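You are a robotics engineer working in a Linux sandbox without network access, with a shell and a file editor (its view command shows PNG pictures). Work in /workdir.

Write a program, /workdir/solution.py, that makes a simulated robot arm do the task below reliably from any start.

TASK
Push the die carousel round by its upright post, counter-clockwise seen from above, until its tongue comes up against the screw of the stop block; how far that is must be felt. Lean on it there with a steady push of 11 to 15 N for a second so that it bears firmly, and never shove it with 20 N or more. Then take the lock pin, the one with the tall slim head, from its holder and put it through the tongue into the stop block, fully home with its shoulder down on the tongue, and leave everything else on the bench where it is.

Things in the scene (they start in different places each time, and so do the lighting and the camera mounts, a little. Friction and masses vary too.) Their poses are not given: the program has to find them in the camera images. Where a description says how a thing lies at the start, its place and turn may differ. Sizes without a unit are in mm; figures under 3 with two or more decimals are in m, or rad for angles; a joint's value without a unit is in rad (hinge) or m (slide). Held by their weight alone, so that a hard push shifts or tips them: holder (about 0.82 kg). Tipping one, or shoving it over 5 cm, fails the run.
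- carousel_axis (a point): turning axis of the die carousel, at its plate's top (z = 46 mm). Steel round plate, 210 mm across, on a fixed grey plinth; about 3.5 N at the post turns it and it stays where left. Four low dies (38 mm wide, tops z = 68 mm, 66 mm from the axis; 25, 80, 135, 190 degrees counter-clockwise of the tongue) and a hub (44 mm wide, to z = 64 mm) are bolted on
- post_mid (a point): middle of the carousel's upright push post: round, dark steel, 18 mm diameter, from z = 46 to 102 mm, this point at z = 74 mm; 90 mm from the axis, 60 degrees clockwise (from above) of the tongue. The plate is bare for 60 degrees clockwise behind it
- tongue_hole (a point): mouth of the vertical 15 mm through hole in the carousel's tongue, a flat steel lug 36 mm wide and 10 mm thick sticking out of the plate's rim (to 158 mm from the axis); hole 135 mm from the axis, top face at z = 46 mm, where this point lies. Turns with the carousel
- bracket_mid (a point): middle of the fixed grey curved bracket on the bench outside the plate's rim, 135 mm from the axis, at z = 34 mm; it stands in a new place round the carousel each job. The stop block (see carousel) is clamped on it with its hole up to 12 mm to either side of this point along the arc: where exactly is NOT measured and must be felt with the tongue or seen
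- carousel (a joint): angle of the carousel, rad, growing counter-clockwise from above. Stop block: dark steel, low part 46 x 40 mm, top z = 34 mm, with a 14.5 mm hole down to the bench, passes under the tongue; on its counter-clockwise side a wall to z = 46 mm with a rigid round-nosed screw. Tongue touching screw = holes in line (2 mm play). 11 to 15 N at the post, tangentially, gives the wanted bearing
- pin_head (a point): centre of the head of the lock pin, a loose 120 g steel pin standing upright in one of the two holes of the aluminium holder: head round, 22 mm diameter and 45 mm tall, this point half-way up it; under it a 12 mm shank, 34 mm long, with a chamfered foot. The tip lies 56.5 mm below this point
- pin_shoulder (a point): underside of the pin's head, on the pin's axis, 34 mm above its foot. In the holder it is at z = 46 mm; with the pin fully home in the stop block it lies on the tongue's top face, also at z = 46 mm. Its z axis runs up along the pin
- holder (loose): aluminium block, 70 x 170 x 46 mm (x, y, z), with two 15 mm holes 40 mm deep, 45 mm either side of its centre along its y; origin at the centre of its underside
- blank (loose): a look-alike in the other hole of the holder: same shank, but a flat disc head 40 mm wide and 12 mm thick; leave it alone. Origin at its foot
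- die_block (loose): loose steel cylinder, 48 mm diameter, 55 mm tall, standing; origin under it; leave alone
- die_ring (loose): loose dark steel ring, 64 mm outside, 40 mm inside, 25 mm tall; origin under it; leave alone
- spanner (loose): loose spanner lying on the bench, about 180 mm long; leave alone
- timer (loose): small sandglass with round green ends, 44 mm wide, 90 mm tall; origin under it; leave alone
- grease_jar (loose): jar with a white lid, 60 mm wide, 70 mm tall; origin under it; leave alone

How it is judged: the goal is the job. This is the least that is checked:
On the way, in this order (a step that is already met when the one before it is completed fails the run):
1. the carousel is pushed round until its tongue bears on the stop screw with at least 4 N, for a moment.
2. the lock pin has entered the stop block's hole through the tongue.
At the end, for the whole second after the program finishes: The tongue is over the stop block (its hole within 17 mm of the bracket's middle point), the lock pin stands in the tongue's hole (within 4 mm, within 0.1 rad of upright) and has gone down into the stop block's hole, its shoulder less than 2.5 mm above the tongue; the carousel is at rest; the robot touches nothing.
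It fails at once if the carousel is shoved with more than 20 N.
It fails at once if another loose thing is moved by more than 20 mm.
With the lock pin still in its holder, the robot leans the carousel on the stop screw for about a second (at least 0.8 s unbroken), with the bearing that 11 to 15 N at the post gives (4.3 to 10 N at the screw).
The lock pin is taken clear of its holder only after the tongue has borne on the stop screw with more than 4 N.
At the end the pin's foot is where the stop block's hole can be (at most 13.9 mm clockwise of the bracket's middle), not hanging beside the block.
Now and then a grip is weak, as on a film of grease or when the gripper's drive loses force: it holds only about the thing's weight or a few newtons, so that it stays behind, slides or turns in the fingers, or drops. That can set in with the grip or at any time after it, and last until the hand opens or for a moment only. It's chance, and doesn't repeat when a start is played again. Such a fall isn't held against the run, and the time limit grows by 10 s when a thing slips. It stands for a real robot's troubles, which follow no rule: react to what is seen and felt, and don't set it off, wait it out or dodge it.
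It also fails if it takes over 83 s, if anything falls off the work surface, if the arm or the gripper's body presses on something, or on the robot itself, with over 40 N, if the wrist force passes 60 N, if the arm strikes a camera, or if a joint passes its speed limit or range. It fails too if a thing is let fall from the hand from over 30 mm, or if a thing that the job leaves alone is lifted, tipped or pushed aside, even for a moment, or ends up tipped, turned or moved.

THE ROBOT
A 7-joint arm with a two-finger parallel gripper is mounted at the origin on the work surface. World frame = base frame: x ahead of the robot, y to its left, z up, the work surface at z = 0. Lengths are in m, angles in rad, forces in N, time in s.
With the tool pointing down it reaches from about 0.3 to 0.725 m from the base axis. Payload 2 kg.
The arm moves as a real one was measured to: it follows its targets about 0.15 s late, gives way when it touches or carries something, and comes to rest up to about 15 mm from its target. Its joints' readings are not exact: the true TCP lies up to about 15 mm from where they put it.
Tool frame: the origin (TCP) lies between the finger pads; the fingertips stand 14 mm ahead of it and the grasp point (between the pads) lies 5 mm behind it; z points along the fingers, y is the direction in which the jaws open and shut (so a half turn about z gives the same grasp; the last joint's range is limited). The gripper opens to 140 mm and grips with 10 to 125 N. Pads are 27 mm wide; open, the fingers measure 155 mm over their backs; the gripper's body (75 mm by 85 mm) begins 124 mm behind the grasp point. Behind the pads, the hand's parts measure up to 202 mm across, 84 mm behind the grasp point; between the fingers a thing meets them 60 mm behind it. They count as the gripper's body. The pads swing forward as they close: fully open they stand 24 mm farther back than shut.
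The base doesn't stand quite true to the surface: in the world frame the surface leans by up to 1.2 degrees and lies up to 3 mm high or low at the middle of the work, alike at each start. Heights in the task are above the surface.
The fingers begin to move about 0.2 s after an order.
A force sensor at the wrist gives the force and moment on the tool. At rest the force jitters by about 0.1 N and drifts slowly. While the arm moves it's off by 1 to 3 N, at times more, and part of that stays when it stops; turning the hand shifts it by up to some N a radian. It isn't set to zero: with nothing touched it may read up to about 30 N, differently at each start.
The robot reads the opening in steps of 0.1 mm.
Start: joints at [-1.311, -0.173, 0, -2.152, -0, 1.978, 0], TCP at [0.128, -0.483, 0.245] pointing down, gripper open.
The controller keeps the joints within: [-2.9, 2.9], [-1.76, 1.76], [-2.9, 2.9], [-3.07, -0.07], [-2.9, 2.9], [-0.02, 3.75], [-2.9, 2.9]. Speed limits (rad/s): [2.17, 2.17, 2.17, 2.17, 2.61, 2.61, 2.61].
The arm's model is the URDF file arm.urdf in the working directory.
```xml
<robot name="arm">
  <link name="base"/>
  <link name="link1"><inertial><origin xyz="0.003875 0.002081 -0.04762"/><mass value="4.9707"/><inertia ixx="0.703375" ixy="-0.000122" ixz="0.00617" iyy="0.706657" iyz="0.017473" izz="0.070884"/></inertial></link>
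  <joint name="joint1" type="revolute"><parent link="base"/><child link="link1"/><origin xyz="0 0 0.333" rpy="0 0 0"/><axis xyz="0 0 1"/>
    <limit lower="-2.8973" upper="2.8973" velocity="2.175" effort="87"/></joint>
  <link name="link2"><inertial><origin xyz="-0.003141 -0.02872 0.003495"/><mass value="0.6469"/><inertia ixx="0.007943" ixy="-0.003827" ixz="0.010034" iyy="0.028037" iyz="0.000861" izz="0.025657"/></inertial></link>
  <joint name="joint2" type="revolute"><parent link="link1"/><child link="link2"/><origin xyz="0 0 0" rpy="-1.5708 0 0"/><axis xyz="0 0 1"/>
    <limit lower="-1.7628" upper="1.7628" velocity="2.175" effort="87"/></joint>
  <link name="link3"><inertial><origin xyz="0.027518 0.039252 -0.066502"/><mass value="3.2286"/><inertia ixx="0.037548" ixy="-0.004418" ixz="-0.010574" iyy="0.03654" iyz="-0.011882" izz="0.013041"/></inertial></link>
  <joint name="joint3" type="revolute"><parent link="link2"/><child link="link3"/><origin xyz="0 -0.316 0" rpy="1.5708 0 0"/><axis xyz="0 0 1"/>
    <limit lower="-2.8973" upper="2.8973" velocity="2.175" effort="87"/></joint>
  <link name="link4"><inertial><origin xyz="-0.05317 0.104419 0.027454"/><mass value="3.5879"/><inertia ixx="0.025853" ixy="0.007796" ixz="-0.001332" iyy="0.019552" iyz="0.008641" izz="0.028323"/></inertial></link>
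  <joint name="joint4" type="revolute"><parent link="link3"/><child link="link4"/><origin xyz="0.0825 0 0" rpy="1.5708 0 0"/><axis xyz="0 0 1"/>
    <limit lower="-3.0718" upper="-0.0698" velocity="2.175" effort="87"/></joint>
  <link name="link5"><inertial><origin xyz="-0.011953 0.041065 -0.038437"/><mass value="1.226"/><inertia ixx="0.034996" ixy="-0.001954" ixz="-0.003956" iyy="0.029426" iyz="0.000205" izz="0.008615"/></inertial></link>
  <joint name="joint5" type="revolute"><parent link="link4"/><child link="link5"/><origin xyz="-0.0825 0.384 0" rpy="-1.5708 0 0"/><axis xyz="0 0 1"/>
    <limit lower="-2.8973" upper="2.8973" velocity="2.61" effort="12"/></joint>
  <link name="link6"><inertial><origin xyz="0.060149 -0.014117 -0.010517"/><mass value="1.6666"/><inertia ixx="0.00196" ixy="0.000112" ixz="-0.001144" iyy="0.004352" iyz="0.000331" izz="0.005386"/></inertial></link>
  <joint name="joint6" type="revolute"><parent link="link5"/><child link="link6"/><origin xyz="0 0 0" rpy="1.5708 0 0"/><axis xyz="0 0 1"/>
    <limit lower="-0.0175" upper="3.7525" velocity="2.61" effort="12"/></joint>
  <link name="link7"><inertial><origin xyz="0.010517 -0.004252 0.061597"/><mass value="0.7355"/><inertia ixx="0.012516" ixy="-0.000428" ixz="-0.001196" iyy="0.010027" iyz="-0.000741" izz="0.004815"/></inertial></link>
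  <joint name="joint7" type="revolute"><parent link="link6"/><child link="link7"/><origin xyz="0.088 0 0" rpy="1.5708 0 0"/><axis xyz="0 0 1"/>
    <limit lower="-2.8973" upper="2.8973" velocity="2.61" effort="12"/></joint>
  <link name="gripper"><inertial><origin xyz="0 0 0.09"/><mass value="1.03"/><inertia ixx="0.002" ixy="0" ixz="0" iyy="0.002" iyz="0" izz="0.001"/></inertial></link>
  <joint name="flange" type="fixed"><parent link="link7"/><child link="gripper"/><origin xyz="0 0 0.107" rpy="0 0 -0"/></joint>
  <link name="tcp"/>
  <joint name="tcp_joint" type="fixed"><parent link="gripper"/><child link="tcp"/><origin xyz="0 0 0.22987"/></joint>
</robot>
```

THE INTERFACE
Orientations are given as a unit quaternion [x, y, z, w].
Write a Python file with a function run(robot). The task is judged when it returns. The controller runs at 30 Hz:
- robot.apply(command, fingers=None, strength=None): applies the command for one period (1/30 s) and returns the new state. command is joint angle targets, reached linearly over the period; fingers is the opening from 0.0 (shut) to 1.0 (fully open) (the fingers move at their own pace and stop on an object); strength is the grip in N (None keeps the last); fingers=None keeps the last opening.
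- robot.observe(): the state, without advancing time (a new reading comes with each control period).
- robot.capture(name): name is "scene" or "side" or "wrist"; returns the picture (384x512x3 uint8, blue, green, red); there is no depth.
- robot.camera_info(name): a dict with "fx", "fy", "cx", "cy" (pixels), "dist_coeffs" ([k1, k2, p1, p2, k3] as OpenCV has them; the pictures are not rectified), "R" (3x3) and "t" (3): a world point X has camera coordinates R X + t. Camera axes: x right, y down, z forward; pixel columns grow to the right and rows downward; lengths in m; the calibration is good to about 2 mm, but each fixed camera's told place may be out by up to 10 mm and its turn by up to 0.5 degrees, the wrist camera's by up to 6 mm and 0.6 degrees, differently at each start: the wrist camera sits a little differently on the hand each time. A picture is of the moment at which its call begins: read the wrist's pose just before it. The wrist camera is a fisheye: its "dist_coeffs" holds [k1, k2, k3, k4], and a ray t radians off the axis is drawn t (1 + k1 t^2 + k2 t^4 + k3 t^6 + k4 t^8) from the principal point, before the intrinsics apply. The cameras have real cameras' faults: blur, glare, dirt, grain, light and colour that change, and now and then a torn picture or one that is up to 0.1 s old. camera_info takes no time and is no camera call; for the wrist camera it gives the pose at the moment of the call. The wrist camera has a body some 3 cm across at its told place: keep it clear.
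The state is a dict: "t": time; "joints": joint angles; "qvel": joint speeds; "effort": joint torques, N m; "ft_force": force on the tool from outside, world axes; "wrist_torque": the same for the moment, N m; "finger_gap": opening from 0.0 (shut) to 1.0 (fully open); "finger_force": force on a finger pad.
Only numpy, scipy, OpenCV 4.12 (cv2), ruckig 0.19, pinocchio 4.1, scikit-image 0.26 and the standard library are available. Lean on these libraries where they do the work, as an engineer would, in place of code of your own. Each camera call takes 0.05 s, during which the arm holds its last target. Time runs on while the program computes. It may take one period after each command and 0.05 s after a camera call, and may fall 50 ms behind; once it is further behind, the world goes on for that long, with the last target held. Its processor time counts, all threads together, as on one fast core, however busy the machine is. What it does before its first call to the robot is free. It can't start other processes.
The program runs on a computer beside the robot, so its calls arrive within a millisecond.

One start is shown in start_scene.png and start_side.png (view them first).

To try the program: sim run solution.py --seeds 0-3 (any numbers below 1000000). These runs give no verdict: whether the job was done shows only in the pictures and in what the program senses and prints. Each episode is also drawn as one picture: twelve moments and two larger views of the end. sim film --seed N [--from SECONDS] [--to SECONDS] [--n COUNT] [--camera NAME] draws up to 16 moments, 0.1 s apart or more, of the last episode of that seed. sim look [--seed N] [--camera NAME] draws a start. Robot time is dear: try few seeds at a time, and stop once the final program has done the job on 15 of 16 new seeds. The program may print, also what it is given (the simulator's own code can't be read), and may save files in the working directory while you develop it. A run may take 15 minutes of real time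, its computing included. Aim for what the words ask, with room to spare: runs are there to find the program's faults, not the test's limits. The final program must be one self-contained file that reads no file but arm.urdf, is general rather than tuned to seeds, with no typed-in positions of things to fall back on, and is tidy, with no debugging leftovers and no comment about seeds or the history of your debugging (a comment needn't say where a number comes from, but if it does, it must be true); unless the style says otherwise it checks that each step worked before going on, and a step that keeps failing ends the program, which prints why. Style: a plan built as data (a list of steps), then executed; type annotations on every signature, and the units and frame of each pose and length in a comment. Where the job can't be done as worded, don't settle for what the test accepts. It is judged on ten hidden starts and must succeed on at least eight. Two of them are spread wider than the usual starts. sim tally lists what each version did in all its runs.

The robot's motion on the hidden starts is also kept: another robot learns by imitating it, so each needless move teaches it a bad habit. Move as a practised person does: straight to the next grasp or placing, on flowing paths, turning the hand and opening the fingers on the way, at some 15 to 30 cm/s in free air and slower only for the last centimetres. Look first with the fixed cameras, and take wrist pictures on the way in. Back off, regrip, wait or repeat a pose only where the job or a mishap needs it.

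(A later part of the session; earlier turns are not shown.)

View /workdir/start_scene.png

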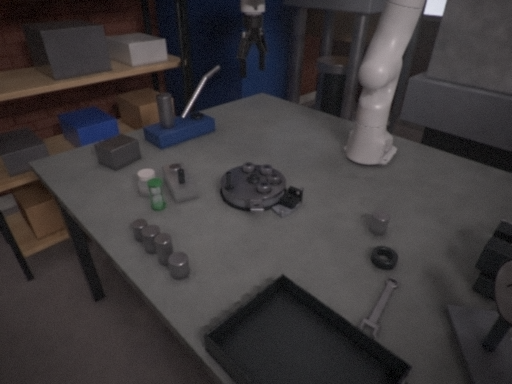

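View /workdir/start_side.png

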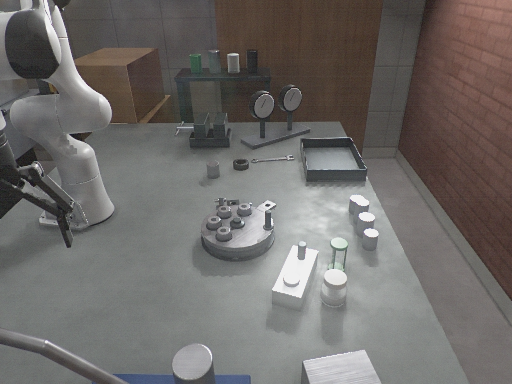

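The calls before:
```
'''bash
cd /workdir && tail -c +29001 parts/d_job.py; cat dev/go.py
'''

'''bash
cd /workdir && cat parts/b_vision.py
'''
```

```text
wn)
            for site, offset in self.seats:
                near = norm(LEVEL @ (site.pose.act(offset) - arm.tool.translation)) < 0.15
                elsewhere = new > 0.7 and norm(site.pose.act(offset) - pose.translation) > 70 * MM
                if (near and not elsewhere and site.update(view, velocity)
                        and standing_score(view, site.pose * upright(offset, 0)) > max(0.53, shown)):
                    self.pin_site, self.pin_offset = site, offset
                    return
            self.pin_site, self.pin_offset = Track(self.shapes["pin"], pose, bloom=0.04), np.zeros(3)
            if shown > 0.3 and new > 0.35 and shown + new > 0.9 and self.pin_site.update(*arm.look()):
                self.seats = [(self.carousel, HOLE)]
                return
            lookout = np.r_[(pose.translation + 70 * MM * heading(arm.stance[3]))[:2], self.over_post(40 * MM),
                            arm.stance[3], 0]
            if not arm.can_go(lookout):
                break
            self.travel(lookout.copy, lookout[2], CRUISE, PIN_OPENING)
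        raise StepFailed("it is not clearly seen within reach")

    def lay_out_pin(self) -> None:
        """Pluck a fallen pin from above and lay it on the holder, where there is room to take it aslant."""
        if not self.pin_lies():
            return
        arm = self.arm
        yaws = nearest_first(lying_bearing(self.pin_site.pose), np.pi, arm.stance[3])
        yaw = self.first_workable(self.grasping_stance(turned, 0.0) for turned in yaws)[3]
        self.grip_pin(yaw, 0.0, NARROW_OPENING)
        to_head = 0.0 if self.gripped.rotation[0, 2] > 0 else np.pi                # rad, from the tool's x

        def laying_stance(turned: float, tilt: float) -> Array:
            head = stance_pose(np.r_[0, 0, 0, turned, 0]).act(self.gripped.act(HEAD_LENGTH / 2 * UP))
            return np.r_[self.holder.pose.act(PIN_SEAT + (HEAD_RADIUS + 12 * MM) * UP) - head, turned, tilt]

        def goal() -> Array:
            self.check_grip()
            return laying_stance(yaw, 0.0)

        # The slanted hand leans over the head: sideways to the arm's reach, towards the bench's known middle.
        x, y, _ = self.holder.pose.translation
        bearing = np.arctan2(y, x) - np.copysign(1.8, y)
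        yaw = self.first_workable(laying_stance(turned, 0.0)
                                  for turned in nearest_first(bearing - to_head, 2 * np.pi, bearing))[3]
        self.travel(goal, self.over_post(FINGERTIP), 0.07, 0.0, lambda: self.holder.update(*arm.look()))
        self.feel_surface()
        self.open_fingers(PIN_OPENING)
        laid = arm.tool * self.gripped
        self.pin_site.restart(lying(laid.translation, lying_bearing(laid)), 8 * MM, 2 * MM)
        if to_head:
            turned = np.r_[arm.stance[:2], self.over_post(FINGERTIP), bearing, 0]
            self.travel(turned.copy, turned[2], CRUISE, PIN_OPENING, early=0.2)


@dataclass(frozen=True)
class Step:
    """A step of the plan. When it fails, the arm halts, does the `remedy` and tries the step again."""
    name: str
    action: Callable[[Job], None]
    remedy: tuple[Step, ...] = ()
    remedy_holding: tuple[Step, ...] | None = None     # instead, if the pin is still in the hand
    tries: int = 3


ALIGN = Step("align the wrist camera", Job.align_camera)
SURVEY = Step("find the carousel and the holder", Job.find_things)
BACK_OFF = Step("back away from the post", Job.leave_post)
REACH = Step("reach behind the post", Job.reach_post, (BACK_OFF, SURVEY))
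PUSH = Step("push the carousel to its stop", Job.push_to_stop, (*REACH.remedy, REACH))
BEAR = Step("lean on the stop", Job.lean, (*PUSH.remedy, PUSH))
SEEK = Step("find the pin", Job.find_pin, tries=2)
LAY_OUT = Step("lay the fallen pin on the holder", Job.lay_out_pin, (SEEK,))
TAKE = Step("take the pin", Job.take_pin, (SEEK, LAY_OUT))
BRING = Step("bring the pin to the tongue", Job.bring_pin, (*TAKE.remedy, TAKE), (), tries=5)
INSERT = Step("put the pin home", Job.insert_pin, (*BRING.remedy, BRING), (BRING,))
RELEASE = Step("leave the pin in place", Job.let_go, tries=1)

PLAN = [ALIGN, SURVEY, REACH, PUSH, BEAR, TAKE, BRING, INSERT, RELEASE]


def run(robot: Any) -> None:
    """Carry out the plan."""
    job, pending, failures = Job(robot), deque(PLAN), Counter()
    while pending:
        step = pending.popleft()
        try:
            dbg("STEP", step.name)
            step.action(job)
        except StepFailed as reason:
            print(f"{job.arm.time:.1f} s: could not {step.name}: {reason}.")
            job.arm.halt()
            failures[step.name] += 1
            if failures[step.name] >= step.tries:
                print("No tries are left for this step: giving up.")
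                return
            remedy = step.remedy_holding if job.holding() and step.remedy_holding is not None else step.remedy
            pending.extendleft(reversed((*remedy, step)))
    print(f"{job.arm.time:.1f} s: the carousel is on its stop and the lock pin is home.")
import subprocess,sys,re,os
prog,seeds,tag=sys.argv[1:4]
o=subprocess.run(['sim','run',prog,'--seeds',seeds]+sys.argv[4:],capture_output=True,text=True)
s=None
for l in (o.stdout+o.stderr).splitlines():
    m=re.match(r'seed (\d+)',l)
    if m: s=m.group(1)
    m=re.search(r'FILE (\S+)',l)
    if m: os.rename(m.group(1),f'data/{tag}_{s}.pkl')
    else: print(l)
```

```text
# ---------------------------------------------------------------- edge models of the things

# A table of edge points has a row for each point, in the thing's frame: place (m), tangent, outward
# direction, the normals of the two faces that meet there, and 1 if the thing is darker than its ground.
PLACE, TANGENT, OUTWARD, FACE_A, FACE_B = (slice(i, i + 3) for i in range(0, 15, 3))
DARK = 15


def edge_rows(place: Array, tangent: Array, outward: Array, face_a: Array, face_b: Array, dark: bool) -> Array:
    rows = np.empty((len(place), 16))
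    rows[:, PLACE], rows[:, TANGENT], rows[:, OUTWARD] = place, tangent, outward
    rows[:, FACE_A], rows[:, FACE_B], rows[:, DARK] = face_a, face_b, dark
    return rows


def rim(centre: Array, radius: float, count: int, cap: int, dark: bool) -> Array:
    """Circle about z (m, thing's frame): a cylinder's top (cap 1) or bottom (-1), or a hole's mouth (0)."""
    out = np.array([heading(a) for a in np.arange(count) * 2 * np.pi / count])
    faces = (cap * UP, out) if cap else (UP, -UP)
    return edge_rows(centre + radius * out, np.cross(UP, out), out + cap * UP, *faces, dark)


def crease(start: Array, end: Array, count: int, face_a: Array, face_b: Array, dark: bool = False) -> Array:
    """Straight edge between two faces (m, thing's frame)."""
    along = (np.arange(count)[:, None] + 0.5) / count
    return edge_rows(start + along * (end - start), (end - start) / norm(end - start),
                     face_a + face_b, face_a, face_b, dark)


@dataclass
class Cylinder:
    """A cylinder along z; m, thing's frame."""
    foot: Array
    radius: float
    height: float
    dark: bool
    side_points: int

    def rims(self, count: int) -> Array:
        return np.vstack([rim(self.foot, self.radius, count, -1, self.dark),
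                          rim(self.foot + self.height * UP, self.radius, count, 1, self.dark)])

    def sides(self, eye: Array) -> Array:
        """The two outlines seen from `eye` (m, thing's frame)."""
        dx, dy, _ = eye - self.foot
        if np.hypot(dx, dy) < 3 * self.radius or not self.side_points:
            return np.empty((0, 16))
        bearing, spread = np.arctan2(dy, dx), np.arccos(self.radius / np.hypot(dx, dy))
        out = np.repeat([heading(bearing + spread), heading(bearing - spread)], self.side_points, 0)
        rise = (np.arange(len(out))[:, None] % self.side_points + 0.5) / self.side_points * self.height
        return edge_rows(self.foot + self.radius * out + rise * UP, UP, out,
                         heading(bearing), -heading(bearing), self.dark)


@dataclass
class Shape:
    edges: Array
    cylinders: Sequence[Cylinder] = ()

    def seen_from(self, eye: Array) -> Array:
        """The edge points that show from `eye` (m, thing's frame); of dark parts only the outline."""
        rows = np.vstack([self.edges] + [c.sides(eye) for c in self.cylinders])
        ray = eye - rows[:, PLACE]
        a, b = (ray * rows[:, FACE_A]).sum(1) > 0, (ray * rows[:, FACE_B]).sum(1) > 0
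        rows = rows[np.where(rows[:, DARK] > 0, a ^ b, a | b)]
        solids = [(*c.foot, c.radius, c.height) for c in self.cylinders if eye[2] > c.foot[2] + c.height]
        if not solids:
            return rows
        x, y, z, radius, height = np.array(solids).T[:, :, None]
        (px, py, pz), (dx, dy, dz) = rows[:, PLACE].T, (eye - rows[:, PLACE]).T
        enter, leave = np.maximum((z - pz) / dz, 0), (z + height - MM - pz) / dz
        nearest = np.clip(((x - px) * dx + (y - py) * dy) / (dx * dx + dy * dy + 1e-12), enter, leave)
        inside = np.hypot(px + nearest * dx - x, py + nearest * dy - y) < radius - 0.5 * MM
        return rows[~(inside & (leave > enter)).any(0)]


def mm(x: float, y: float, z: float) -> Array:
    """A point given in mm, in m."""
    return np.array([x, y, z]) * MM


def carousel_shape(with_plinth: bool) -> Shape:
    x, y, z = np.eye(3)
    post = Cylinder(POST_ORBIT * heading(POST_BEARING), POST_RADIUS, POST_HEIGHT, True, 8)
    hub = Cylinder(np.zeros(3), 22 * MM, 10 * MM, True, 0)
    dies = [Cylinder(66 * MM * heading(a), 19 * MM, 22 * MM, False, 2 * with_plinth)
            for a in np.radians([25, 80, 135, 190])]
    plate = rim(np.zeros(3), 105 * MM, 64, 1, False)
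    edges = [plate[plate[:, 0] < 102 * MM], hub.rims(16), rim(HOLE, 7.5 * MM, 14, 0, True),
             rim(post.foot + POST_HEIGHT * z, POST_RADIUS, 10, 1, True), rim(post.foot, 12 * MM, 10, -1, True),
             crease(mm(110, 18, 0), mm(156, 18, 0), 7, z, y), crease(mm(110, -18, 0), mm(156, -18, 0), 7, z, -y),
             crease(mm(158, -16, 0), mm(158, 16, 0), 6, z, x)]
    for die in dies:
        top = die.foot + die.height * z
        edges += [rim(top, 7 * MM, 12, 0, True), rim(die.foot, 22 * MM, 16, -1, True)]
        if with_plinth:
            edges.append(rim(top, die.radius, 12, 1, False))
    solids = [post, hub, *dies]
    if with_plinth:
        edges.append(rim(-DECK * z, 105 * MM, 48, -1, True))
        solids.append(Cylinder(-DECK * z, 100 * MM, DECK, True, 4))
    return Shape(np.vstack(edges), solids)


def stop_shape() -> Shape:
    """The stop block, in the frame the carousel has when its tongue touches the screw."""
    x, y, z = np.eye(3)
    return Shape(np.vstack([rim(HOLE - 12 * MM * z, 7.25 * MM, 16, 0, True),
                            crease(mm(158, -20, -12), mm(158, 36, -12), 8, z, x, True),
                            crease(mm(116, -20, -12), mm(158, -20, -12), 6, z, -y, True)]))


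def holder_shape() -> Shape:
    """The holder with the lock pin and the blank in it."""
    head = Cylinder(PIN_SEAT, HEAD_RADIUS, HEAD_LENGTH, True, 12)
    blank = Cylinder(-PIN_SEAT, 20 * MM, 12 * MM, False, 1)
    edges = [head.rims(20), blank.rims(16)]
    corners = [mm(35, -85, 0), mm(35, 85, 0), mm(-35, 85, 0), mm(-35, -85, 0)]
    for i, start in enumerate(corners):
        end, side = corners[(i + 1) % 4], heading(i * np.pi / 2)
        count = round(norm(end - start) / (9 * MM))
        edges += [crease(start, end, count, UP, side),
                  crease(start - DECK * UP, end - DECK * UP, count // 2, -UP, side),
                  crease(end, end - DECK * UP, 3, side, np.cross(UP, side))]
    return Shape(np.vstack(edges), [head, blank])


PIN_HEAD = Cylinder(np.zeros(3), HEAD_RADIUS - MM, HEAD_LENGTH, True, 10)    # its dark part
PIN_SHANK = Cylinder(-SHANK_LENGTH * UP, SHANK_RADIUS, SHANK_LENGTH, False, 8)


def pin_shape() -> Shape:
    return Shape(np.vstack([PIN_HEAD.rims(20), rim(PIN_SHANK.foot, SHANK_RADIUS, 6, -1, False)]),
                 [PIN_HEAD, PIN_SHANK])


def head_shapes() -> list[Shape]:
    """The standing pin's head from above: dark all over, or only on top where its side mirrors the ground."""
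    return [Shape(PIN_HEAD.rims(32), [PIN_HEAD]), Shape(rim(HEAD_LENGTH * UP, PIN_HEAD.radius, 32, 0, True))]


def crown_shape(side: int) -> Shape:
    """The arc on one `side` (1 or -1) of the pin's top that shows between jaws closing along its y."""
    top = rim(HEAD_LENGTH * UP, 9.5 * MM, 48, 0, True)
    return Shape(top[top[:, 0] * side > 6.5 * MM])


def pad_reach(gap: float) -> float:
    """Tool z (m) of the fingertips at an opening of `gap` m: the pads swing on links about 100 mm long."""
    link, splay = 100 * MM, -5 * MM
    return FINGERTIP + np.sqrt(link ** 2 - (splay + gap / 2) ** 2) - np.sqrt(link ** 2 - splay ** 2)


def pads_shape(gap: float) -> Shape:
    """The ends of the fingers at an opening of `gap` m, tool frame."""
    x, y, z = np.eye(3)
    edges = []
    for side in (y, -y):
        inner, outer = (side * (gap / 2 + depth) + z * pad_reach(gap) for depth in (0.7 * MM, PAD_THICKNESS))
        edges.append(crease(inner + side * 2 * MM - x * PAD_WIDTH / 2, outer - side * 2 * MM - x * PAD_WIDTH / 2,
                            4, -x, z, True))
        for flank in (x, -x):
            for tip, face in ((inner, -side), (outer, side)):
                corner = tip + flank * PAD_WIDTH / 2
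                length = 36 * MM if flank[0] < 0 else 16 * MM
                edges.append(crease(corner - 6 * MM * z, corner - length * z, 5, flank, face, True))
        for tip, face in ((inner, -side), (outer, side)):
            edges.append(crease(tip - 10 * MM * x, tip + 10 * MM * x, 5, z, face, True))
    return Shape(np.vstack(edges))


def hand_parts(gap: float) -> list[Array]:
    """Corners (m, tool frame) of convex bodies that cover the hand at an opening of `gap` m."""
    y, z = gap / 2 / MM, pad_reach(gap) / MM
    profiles = [(12, [(y, z), (y + 6, z), (y, z - 70), (y + 8, z - 70)]),
                (17, [(y + 2, z - 62), (y + 18, z - 62), (y + 18, z - 80), (y + 2, z - 80)]),
                (13, [(y + 4, z - 75), (y + 30, z - 66), (y / 2 + 82, z / 2 - 114), (70, -150), (20, -150)])]
    parts = [np.array([mm(sx * half, sy * py, pz) for py, pz in profile for sx in (1, -1)])
             for half, profile in profiles for sy in (1, -1)]
    return parts + [np.array([mm(px, py, pz) for px in (-40, 40) for py in (-60, 0, 60) for pz in (-135, -190)])]


# ---------------------------------------------------------------- finding the models in pictures

class View:
    """A picture's brightness slopes and the world pose of the camera that took it."""

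    def __init__(self, picture: Array, info: dict) -> None:
        self.matrix = np.array([[info["fx"], 0, info["cx"]], [0, info["fy"], info["cy"]], [0, 0, 1]])
        self.distortion = np.asarray(info["dist_coeffs"], float)
        self.fisheye = len(self.distortion) == 4
        self.pose = pino.SE3(np.asarray(info["R"]), np.asarray(info["t"])).inverse()
        grey = cv2.transform(picture.astype(np.float32), np.full((1, 3), 1 / 3))
        if not self.fisheye:
            grey = cv2.undistort(grey, self.matrix, self.distortion)
        self.grey = cv2.GaussianBlur(grey, (0, 0), 0.6 if self.fisheye else 0.8)
        self.slope = cv2.merge([cv2.Scharr(self.grey, cv2.CV_32F, i, 1 - i, scale=1 / 32) for i in (1, 0)])
        self.grain = max(float(np.median(np.linalg.norm(self.slope[100:280:3, 130:380:3], axis=2))), 0.4)
        self.hidden = np.zeros(grey.shape, np.uint8)

    def project(self, points: Array) -> Array:
        """Pixels of world points (m)."""
        local = carry(self.pose.inverse(), points.reshape(-1, 3))
        flat = local[:, :2] / np.maximum(local[:, 2:], 1e-3)
        if self.fisheye and len(flat):
            pixels = cv2.fisheye.distortPoints(flat[None], self.matrix, self.distortion)
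        else:
            pixels = flat * self.matrix.diagonal()[:2] + self.matrix[:2, 2]
        return pixels.reshape(*points.shape[:-1], 2)

    def hide(self, bodies: Sequence[Array]) -> None:
        """Disregard what lies behind convex bodies, given by their corners (m, world)."""
        for corners in bodies:
            cv2.fillConvexPoly(self.hidden, cv2.convexHull(np.rint(self.project(corners)).astype(np.int32)), 1)
        self.hidden = cv2.dilate(self.hidden, np.ones((3, 3), np.uint8))

    def outline(self, shape: Shape, pose: pino.SE3) -> tuple[Array, Array, Array, Array]:
        """Of the visible edge points: world places (m), pixels, outward pixel normals and darkness."""
        rows = shape.seen_from(pose.actInv(self.pose.translation))
        place = rows[:, PLACE]
        points = carry(pose, np.stack([place, place + 1e-4 * rows[:, TANGENT], place + 1e-4 * rows[:, OUTWARD]]))
        pixel, ahead, outside = self.project(points)
        normal = (ahead - pixel)[:, ::-1] * (1, -1)
        normal /= np.linalg.norm(normal, axis=1, keepdims=True) + 1e-12
        normal *= np.where(((outside - pixel) * normal).sum(1, keepdims=True) < 0, -1, 1)
        return points[0], pixel, normal, rows[:, DARK] > 0


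def sample(image: Array, pixels: Array, how: int = cv2.INTER_LINEAR) -> Array:
    return cv2.remap(image, pixels.astype(np.float32), None, how)


def agreement(view: View, shape: Shape, pose: pino.SE3, masked: bool = True) -> float:
    """How well the shape's edges agree with the picture in one world pose (at most 1)."""
    _, pixel, normal, dark = view.outline(shape, pose)
    if not len(pixel):
        return 0.0
    slope = sample(view.slope, pixel[None])[0]
    if masked:
        slope *= 1 - sample(view.hidden, pixel[None], cv2.INTER_NEAREST).T
    across = (slope * normal).sum(1) / (np.linalg.norm(slope, axis=1) + 4 * view.grain)
    return float(np.where(dark, across, np.abs(across)).mean())


def match(view: View, shape: Shape, poses: Sequence[pino.SE3], cells: tuple[int, int], pitch: float) -> Array:
    """How well the shape's edges agree with the picture (at most 1), indexed [pose, x shift, y shift].

    Each world pose is shifted over the bench by up to `cells` steps of `pitch` m either way in x and y.
    """
    layer, sectors = 7.5 * MM, 16
    origin = poses[0].translation
    keys = []
    for pose in poses:
        points, _, normal, dark = view.outline(shape, pose)
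        level = np.rint((points[:, 2] - origin[2]) / layer)
        ray = view.pose.translation - points
        points = points + ray * ((origin[2] + level * layer - points[:, 2]) / ray[:, 2])[:, None]
        sector = np.rint(np.arctan2(normal[:, 1], normal[:, 0]) / (2 * np.pi) * sectors)
        keys.append(np.c_[np.rint((points - origin)[:, :2] / pitch), level,
                          sector % np.where(dark, sectors, sectors // 2), dark].astype(int))
    margin = max(np.abs(k[:, :2]).max() for k in keys)
    grid = np.stack(np.meshgrid(*(np.arange(-n - margin, n + margin + 1) * pitch for n in cells), [0.0],
                                indexing="ij"), -1)[:, :, 0] + origin
    unit = view.slope * ((1 - view.hidden) / (cv2.magnitude(*cv2.split(view.slope)) + 2 * view.grain))[..., None]
    slopes, responses = {}, {}
    nx, ny = 2 * cells[0] + 1, 2 * cells[1] + 1
    scores = np.zeros((len(poses), nx, ny), np.float32)
    for score, rows in zip(scores, keys):
        for i, j, level, sector, dark in rows.tolist():
            if (level, sector, dark) not in responses:
                if level not in slopes:
                    slopes[level] = cv2.split(sample(unit, view.project(grid + level * layer * UP)))
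                (gx, gy), (c, s, _) = slopes[level], heading(sector * 2 * np.pi / sectors).tolist()
                across, along = gx * c + gy * s, np.abs(gy * c - gx * s)
                responses[level, sector, dark] = across - 0.3 * along if dark else np.abs(across) - 0.8 * along
            score += responses[level, sector, dark][margin + i:margin + i + nx, margin + j:margin + j + ny]
        score /= len(rows)
    return scores


def best_match(scores: Array, poses: Sequence[pino.SE3], pitch: float) -> tuple[pino.SE3, float]:
    """World pose and score of the peak of `match`'s scores (`pitch` in m)."""
    k, i, j = np.unravel_index(scores.argmax(), scores.shape)
    shift = np.array([i - scores.shape[1] // 2, j - scores.shape[2] // 2, 0, 0, 0, 0]) * pitch
    return nudged(poses[k], shift), float(scores[k, i, j])


@dataclass
class Fit:
    pose: pino.SE3        # world
    covariance: Array     # of a nudge to it (m, rad; world axes)
    support: float        # share of the edge points in view that lie on an edge
    count: int            # number of those points


def fit(view: View, shape: Shape, start: pino.SE3, freedom: Array) -> Fit:
    """Pull the shape from a nearby world pose onto the picture's edges, by robust least squares.

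    The columns of `freedom` are the likely nudges (m, rad; world axes), one standard deviation each.
    Glare and blur make dark things look thinner or fatter; that amount is fitted too.
    """
    pose, state = start, np.zeros(freedom.shape[1] + 1)
    for reach in (3.0, 2.5, 2.0, 1.5, 1.5):                    # pixels searched to either side
        points, pixel, normal, dark = view.outline(shape, pose)
        offsets = np.arange(-reach - 0.5, reach + 0.6, 0.5)
        probes = pixel[:, None] + offsets[:, None] * normal[:, None]
        slope = (sample(view.slope, probes, cv2.INTER_CUBIC) * normal[:, None]).sum(2)
        slope = np.where(dark[:, None], slope, np.abs(slope))
        left, mid, right = slope[:, :-2], slope[:, 1:-1], slope[:, 2:]
        peaks = np.where((mid >= left) & (mid > right) & (mid > 2 * view.grain), mid, 0)
        best = np.arange(len(pixel)), (np.sqrt(peaks) * np.exp(-0.5 * (offsets[1:-1] / reach) ** 2)).argmax(1)
        bend = np.minimum(left[best] - 2 * mid[best] + right[best], -1e-6)
        swell = 0.5 * dark                                     # pixels
        miss = offsets[1:-1][best[1]] + 0.25 * np.clip((left[best] - right[best]) / bend, -1, 1) - swell * state[-1]
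        in_view = sample(1 - view.hidden, probes, cv2.INTER_NEAREST)[:, 2:-2].all(1)
        contrast = in_view * peaks[best] / (peaks[best] + 6 * view.grain)
        pull = ((view.project(points + 1e-4 * np.eye(3)[:, None]) - pixel) * normal).sum(2).T / 1e-4
        jacobian = np.c_[np.c_[pull, np.cross(points - pose.translation, pull)] @ freedom, swell]
        step = np.zeros_like(state)
        for _ in range(3):
            rest = miss - jacobian @ step
            weight = contrast / (1 + (3 * rest / reach) ** 2) ** 2 / 0.4 ** 2
            information = jacobian.T @ (weight[:, None] * jacobian) + np.eye(len(state))
            step = np.linalg.solve(information, jacobian.T @ (weight * miss) - state)
        state += step
        pose = nudged(start, freedom @ state[:-1])
    count = int(((contrast > 0) & (np.abs(rest) < 0.6)).sum())
    return Fit(pose, freedom @ np.linalg.inv(information)[:-1, :-1] @ freedom.T, count / max(in_view.sum(), 1), count)


def match_near(view: View, shape: Shape, pose: pino.SE3, reach: float, swing: float) -> tuple[pino.SE3, float]:
    """Best world pose, and its score, within `reach` m and `swing` rad of a world pose."""
    pitch = 3 * MM
    poses = [nudged(pose, np.r_[0, 0, 0, turn * UP]) for turn in np.arange(-swing, swing + 0.01, 0.07)]
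    return best_match(match(view, shape, poses, (round(reach / pitch),) * 2, pitch), poses, pitch)


def survey(fixed: Sequence[View], wrist: View, shape: Shape) -> tuple[pino.SE3, float]:
    """Search the bench before the arm for a standing thing; gives its world pose and a score.

    The fixed cameras propose a few poses, and a closer look with all the cameras decides among them.
    """
    pitch, cells = 6 * MM, (48, 108)
    poses = [upright(np.array([0.5, 0, DECK]), yaw) for yaw in np.radians(np.arange(0, 360, 8))]
    slack, ends = (3, 7, 7), ("wrap", "nearest", "nearest")    # cells by which the cameras may disagree
    scores = [match(view, shape, poses, cells, pitch) for view in fixed]
    total = sum(0.85 * ndimage.maximum_filter(score, slack, mode=ends) + 0.15 * score for score in scores) / len(fixed)
    results = []
    for _ in range(3):
        proposal, rough = best_match(total, poses, pitch)
        k, i, j = np.unravel_index(total.argmax(), total.shape)
        total[np.arange(k - 3, k + 4) % len(poses), max(i - 9, 0):i + 10, max(j - 9, 0):j + 10] = 0
        found, marks = zip(*(match_near(view, shape, proposal, 33 * MM, 0.14) for view in (*fixed, wrist)))
        results.append((nudged(proposal, np.median([difference(pose, proposal) for pose in found], 0)),
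                        float(np.mean([rough, *marks]))))
    dbg("v", [(r[0].translation[:2] / MM, round(np.degrees(yaw_of(r[0]))), round(r[1], 2)) for r in results])
    return max(results, key=lambda result: result[1])


def find_lying(shape: Shape, wrist: View, now: Sequence[View], before: Sequence[Sequence[View]],
               centres: Sequence[Array]) -> tuple[pino.SE3, float, float]:
    """Search round `centres` (m, world) for a lying thing that the fixed cameras see `now` but did not `before`.

    Gives its world pose, how new it is to the fixed cameras, and how well the wrist camera shows it.
    """
    pitch, cells, results = 4 * MM, (65, 65), []
    for centre in centres:
        poses = [lying(centre, yaw) for yaw in np.radians(np.arange(0, 360, 15))]
        shown, new = match(wrist, shape, poses, cells, pitch), 0.0
        for view, *older in zip(now, *before):
            old = np.max([match(earlier, shape, poses, cells, pitch) for earlier in older], 0, initial=0)
            new = new + ndimage.maximum_filter(match(view, shape, poses, cells, pitch) - old, (1, 9, 9))
        peak = (shown + new).argmax()
        results.append((best_match(shown + new, poses, pitch)[0], float(new.flat[peak]), float(shown.flat[peak])))
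    return max(results, key=lambda result: result[1] + result[2])


class Track:
    """The world pose of a standing thing, pooled from wrist pictures.

    The joint readings err differently from place to place, so pictures taken near the hand's present
    place count most. Stale and torn pictures disagree with the rest and are outvoted.
    """

    def __init__(self, shape: Shape, pose: pino.SE3, bloom: float) -> None:
        """`bloom` is the share by which glare may change the thing's apparent size, and so its distance."""
        self.shape, self.bloom = shape, bloom
        self.restart(pose, 15 * MM, 5 * MM)

    def restart(self, pose: pino.SE3, sideways: float, upwards: float) -> None:
        """Forget the pictures and begin from a world pose that is good to about these lengths (m)."""
        self.pose = self.guess = pose
        self.guess_weight = np.diag(np.array([sideways, sideways, upwards, 0.015, 0.015, 0.1]) ** -2)
        self.sightings: list[tuple[pino.SE3, Array, Array]] = []

    def update(self, view: View, velocity: Array) -> bool:
        """Take in a picture made at a camera `velocity` (m/s, world); tells whether it showed the thing."""
        start, score = match_near(view, self.shape, self.pose, 39 * MM, 0.07 if self.sightings else 0.14)
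        if score < 0.2:
            return False
        found = fit(view, self.shape, start, np.diag([5 * MM, 5 * MM, 5 * MM, 0.015, 0.015, 0.05]))
        if found.count < 30 or found.support < 0.35:
            return False
        eye = view.pose.translation.copy()
        late, deep = np.r_[0.02 * velocity, 0, 0, 0], np.r_[self.bloom * (found.pose.translation - eye), 0, 0, 0]
        self.sightings.append((found.pose, found.covariance + np.outer(late, late) + np.outer(deep, deep), eye))
        offsets = np.array([difference(pose, self.guess) for pose, _, _ in self.sightings])
        _, covariances, places = zip(*self.sightings)
        stray = 0.2 * MM * np.arange(len(places), 0, -1) + 0.03 * np.linalg.norm(places - eye, axis=1)    # m
        weights = np.linalg.inv([c + np.diag([s * s] * 3 + [1e-6] * 3) for c, s in zip(covariances, stray)])
        mean = np.median(offsets[-3:], 0)
        for _ in range(6):
            misfit = np.einsum("ni,nij,nj->n", offsets - mean, weights, offsets - mean)
            trusted = weights / (1 + misfit / 10)[:, None, None]
            mean = np.linalg.solve(trusted.sum(0) + self.guess_weight, np.einsum("nij,nj->i", trusted, offsets))
        self.pose = nudged(self.guess, mean)
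        return True
```

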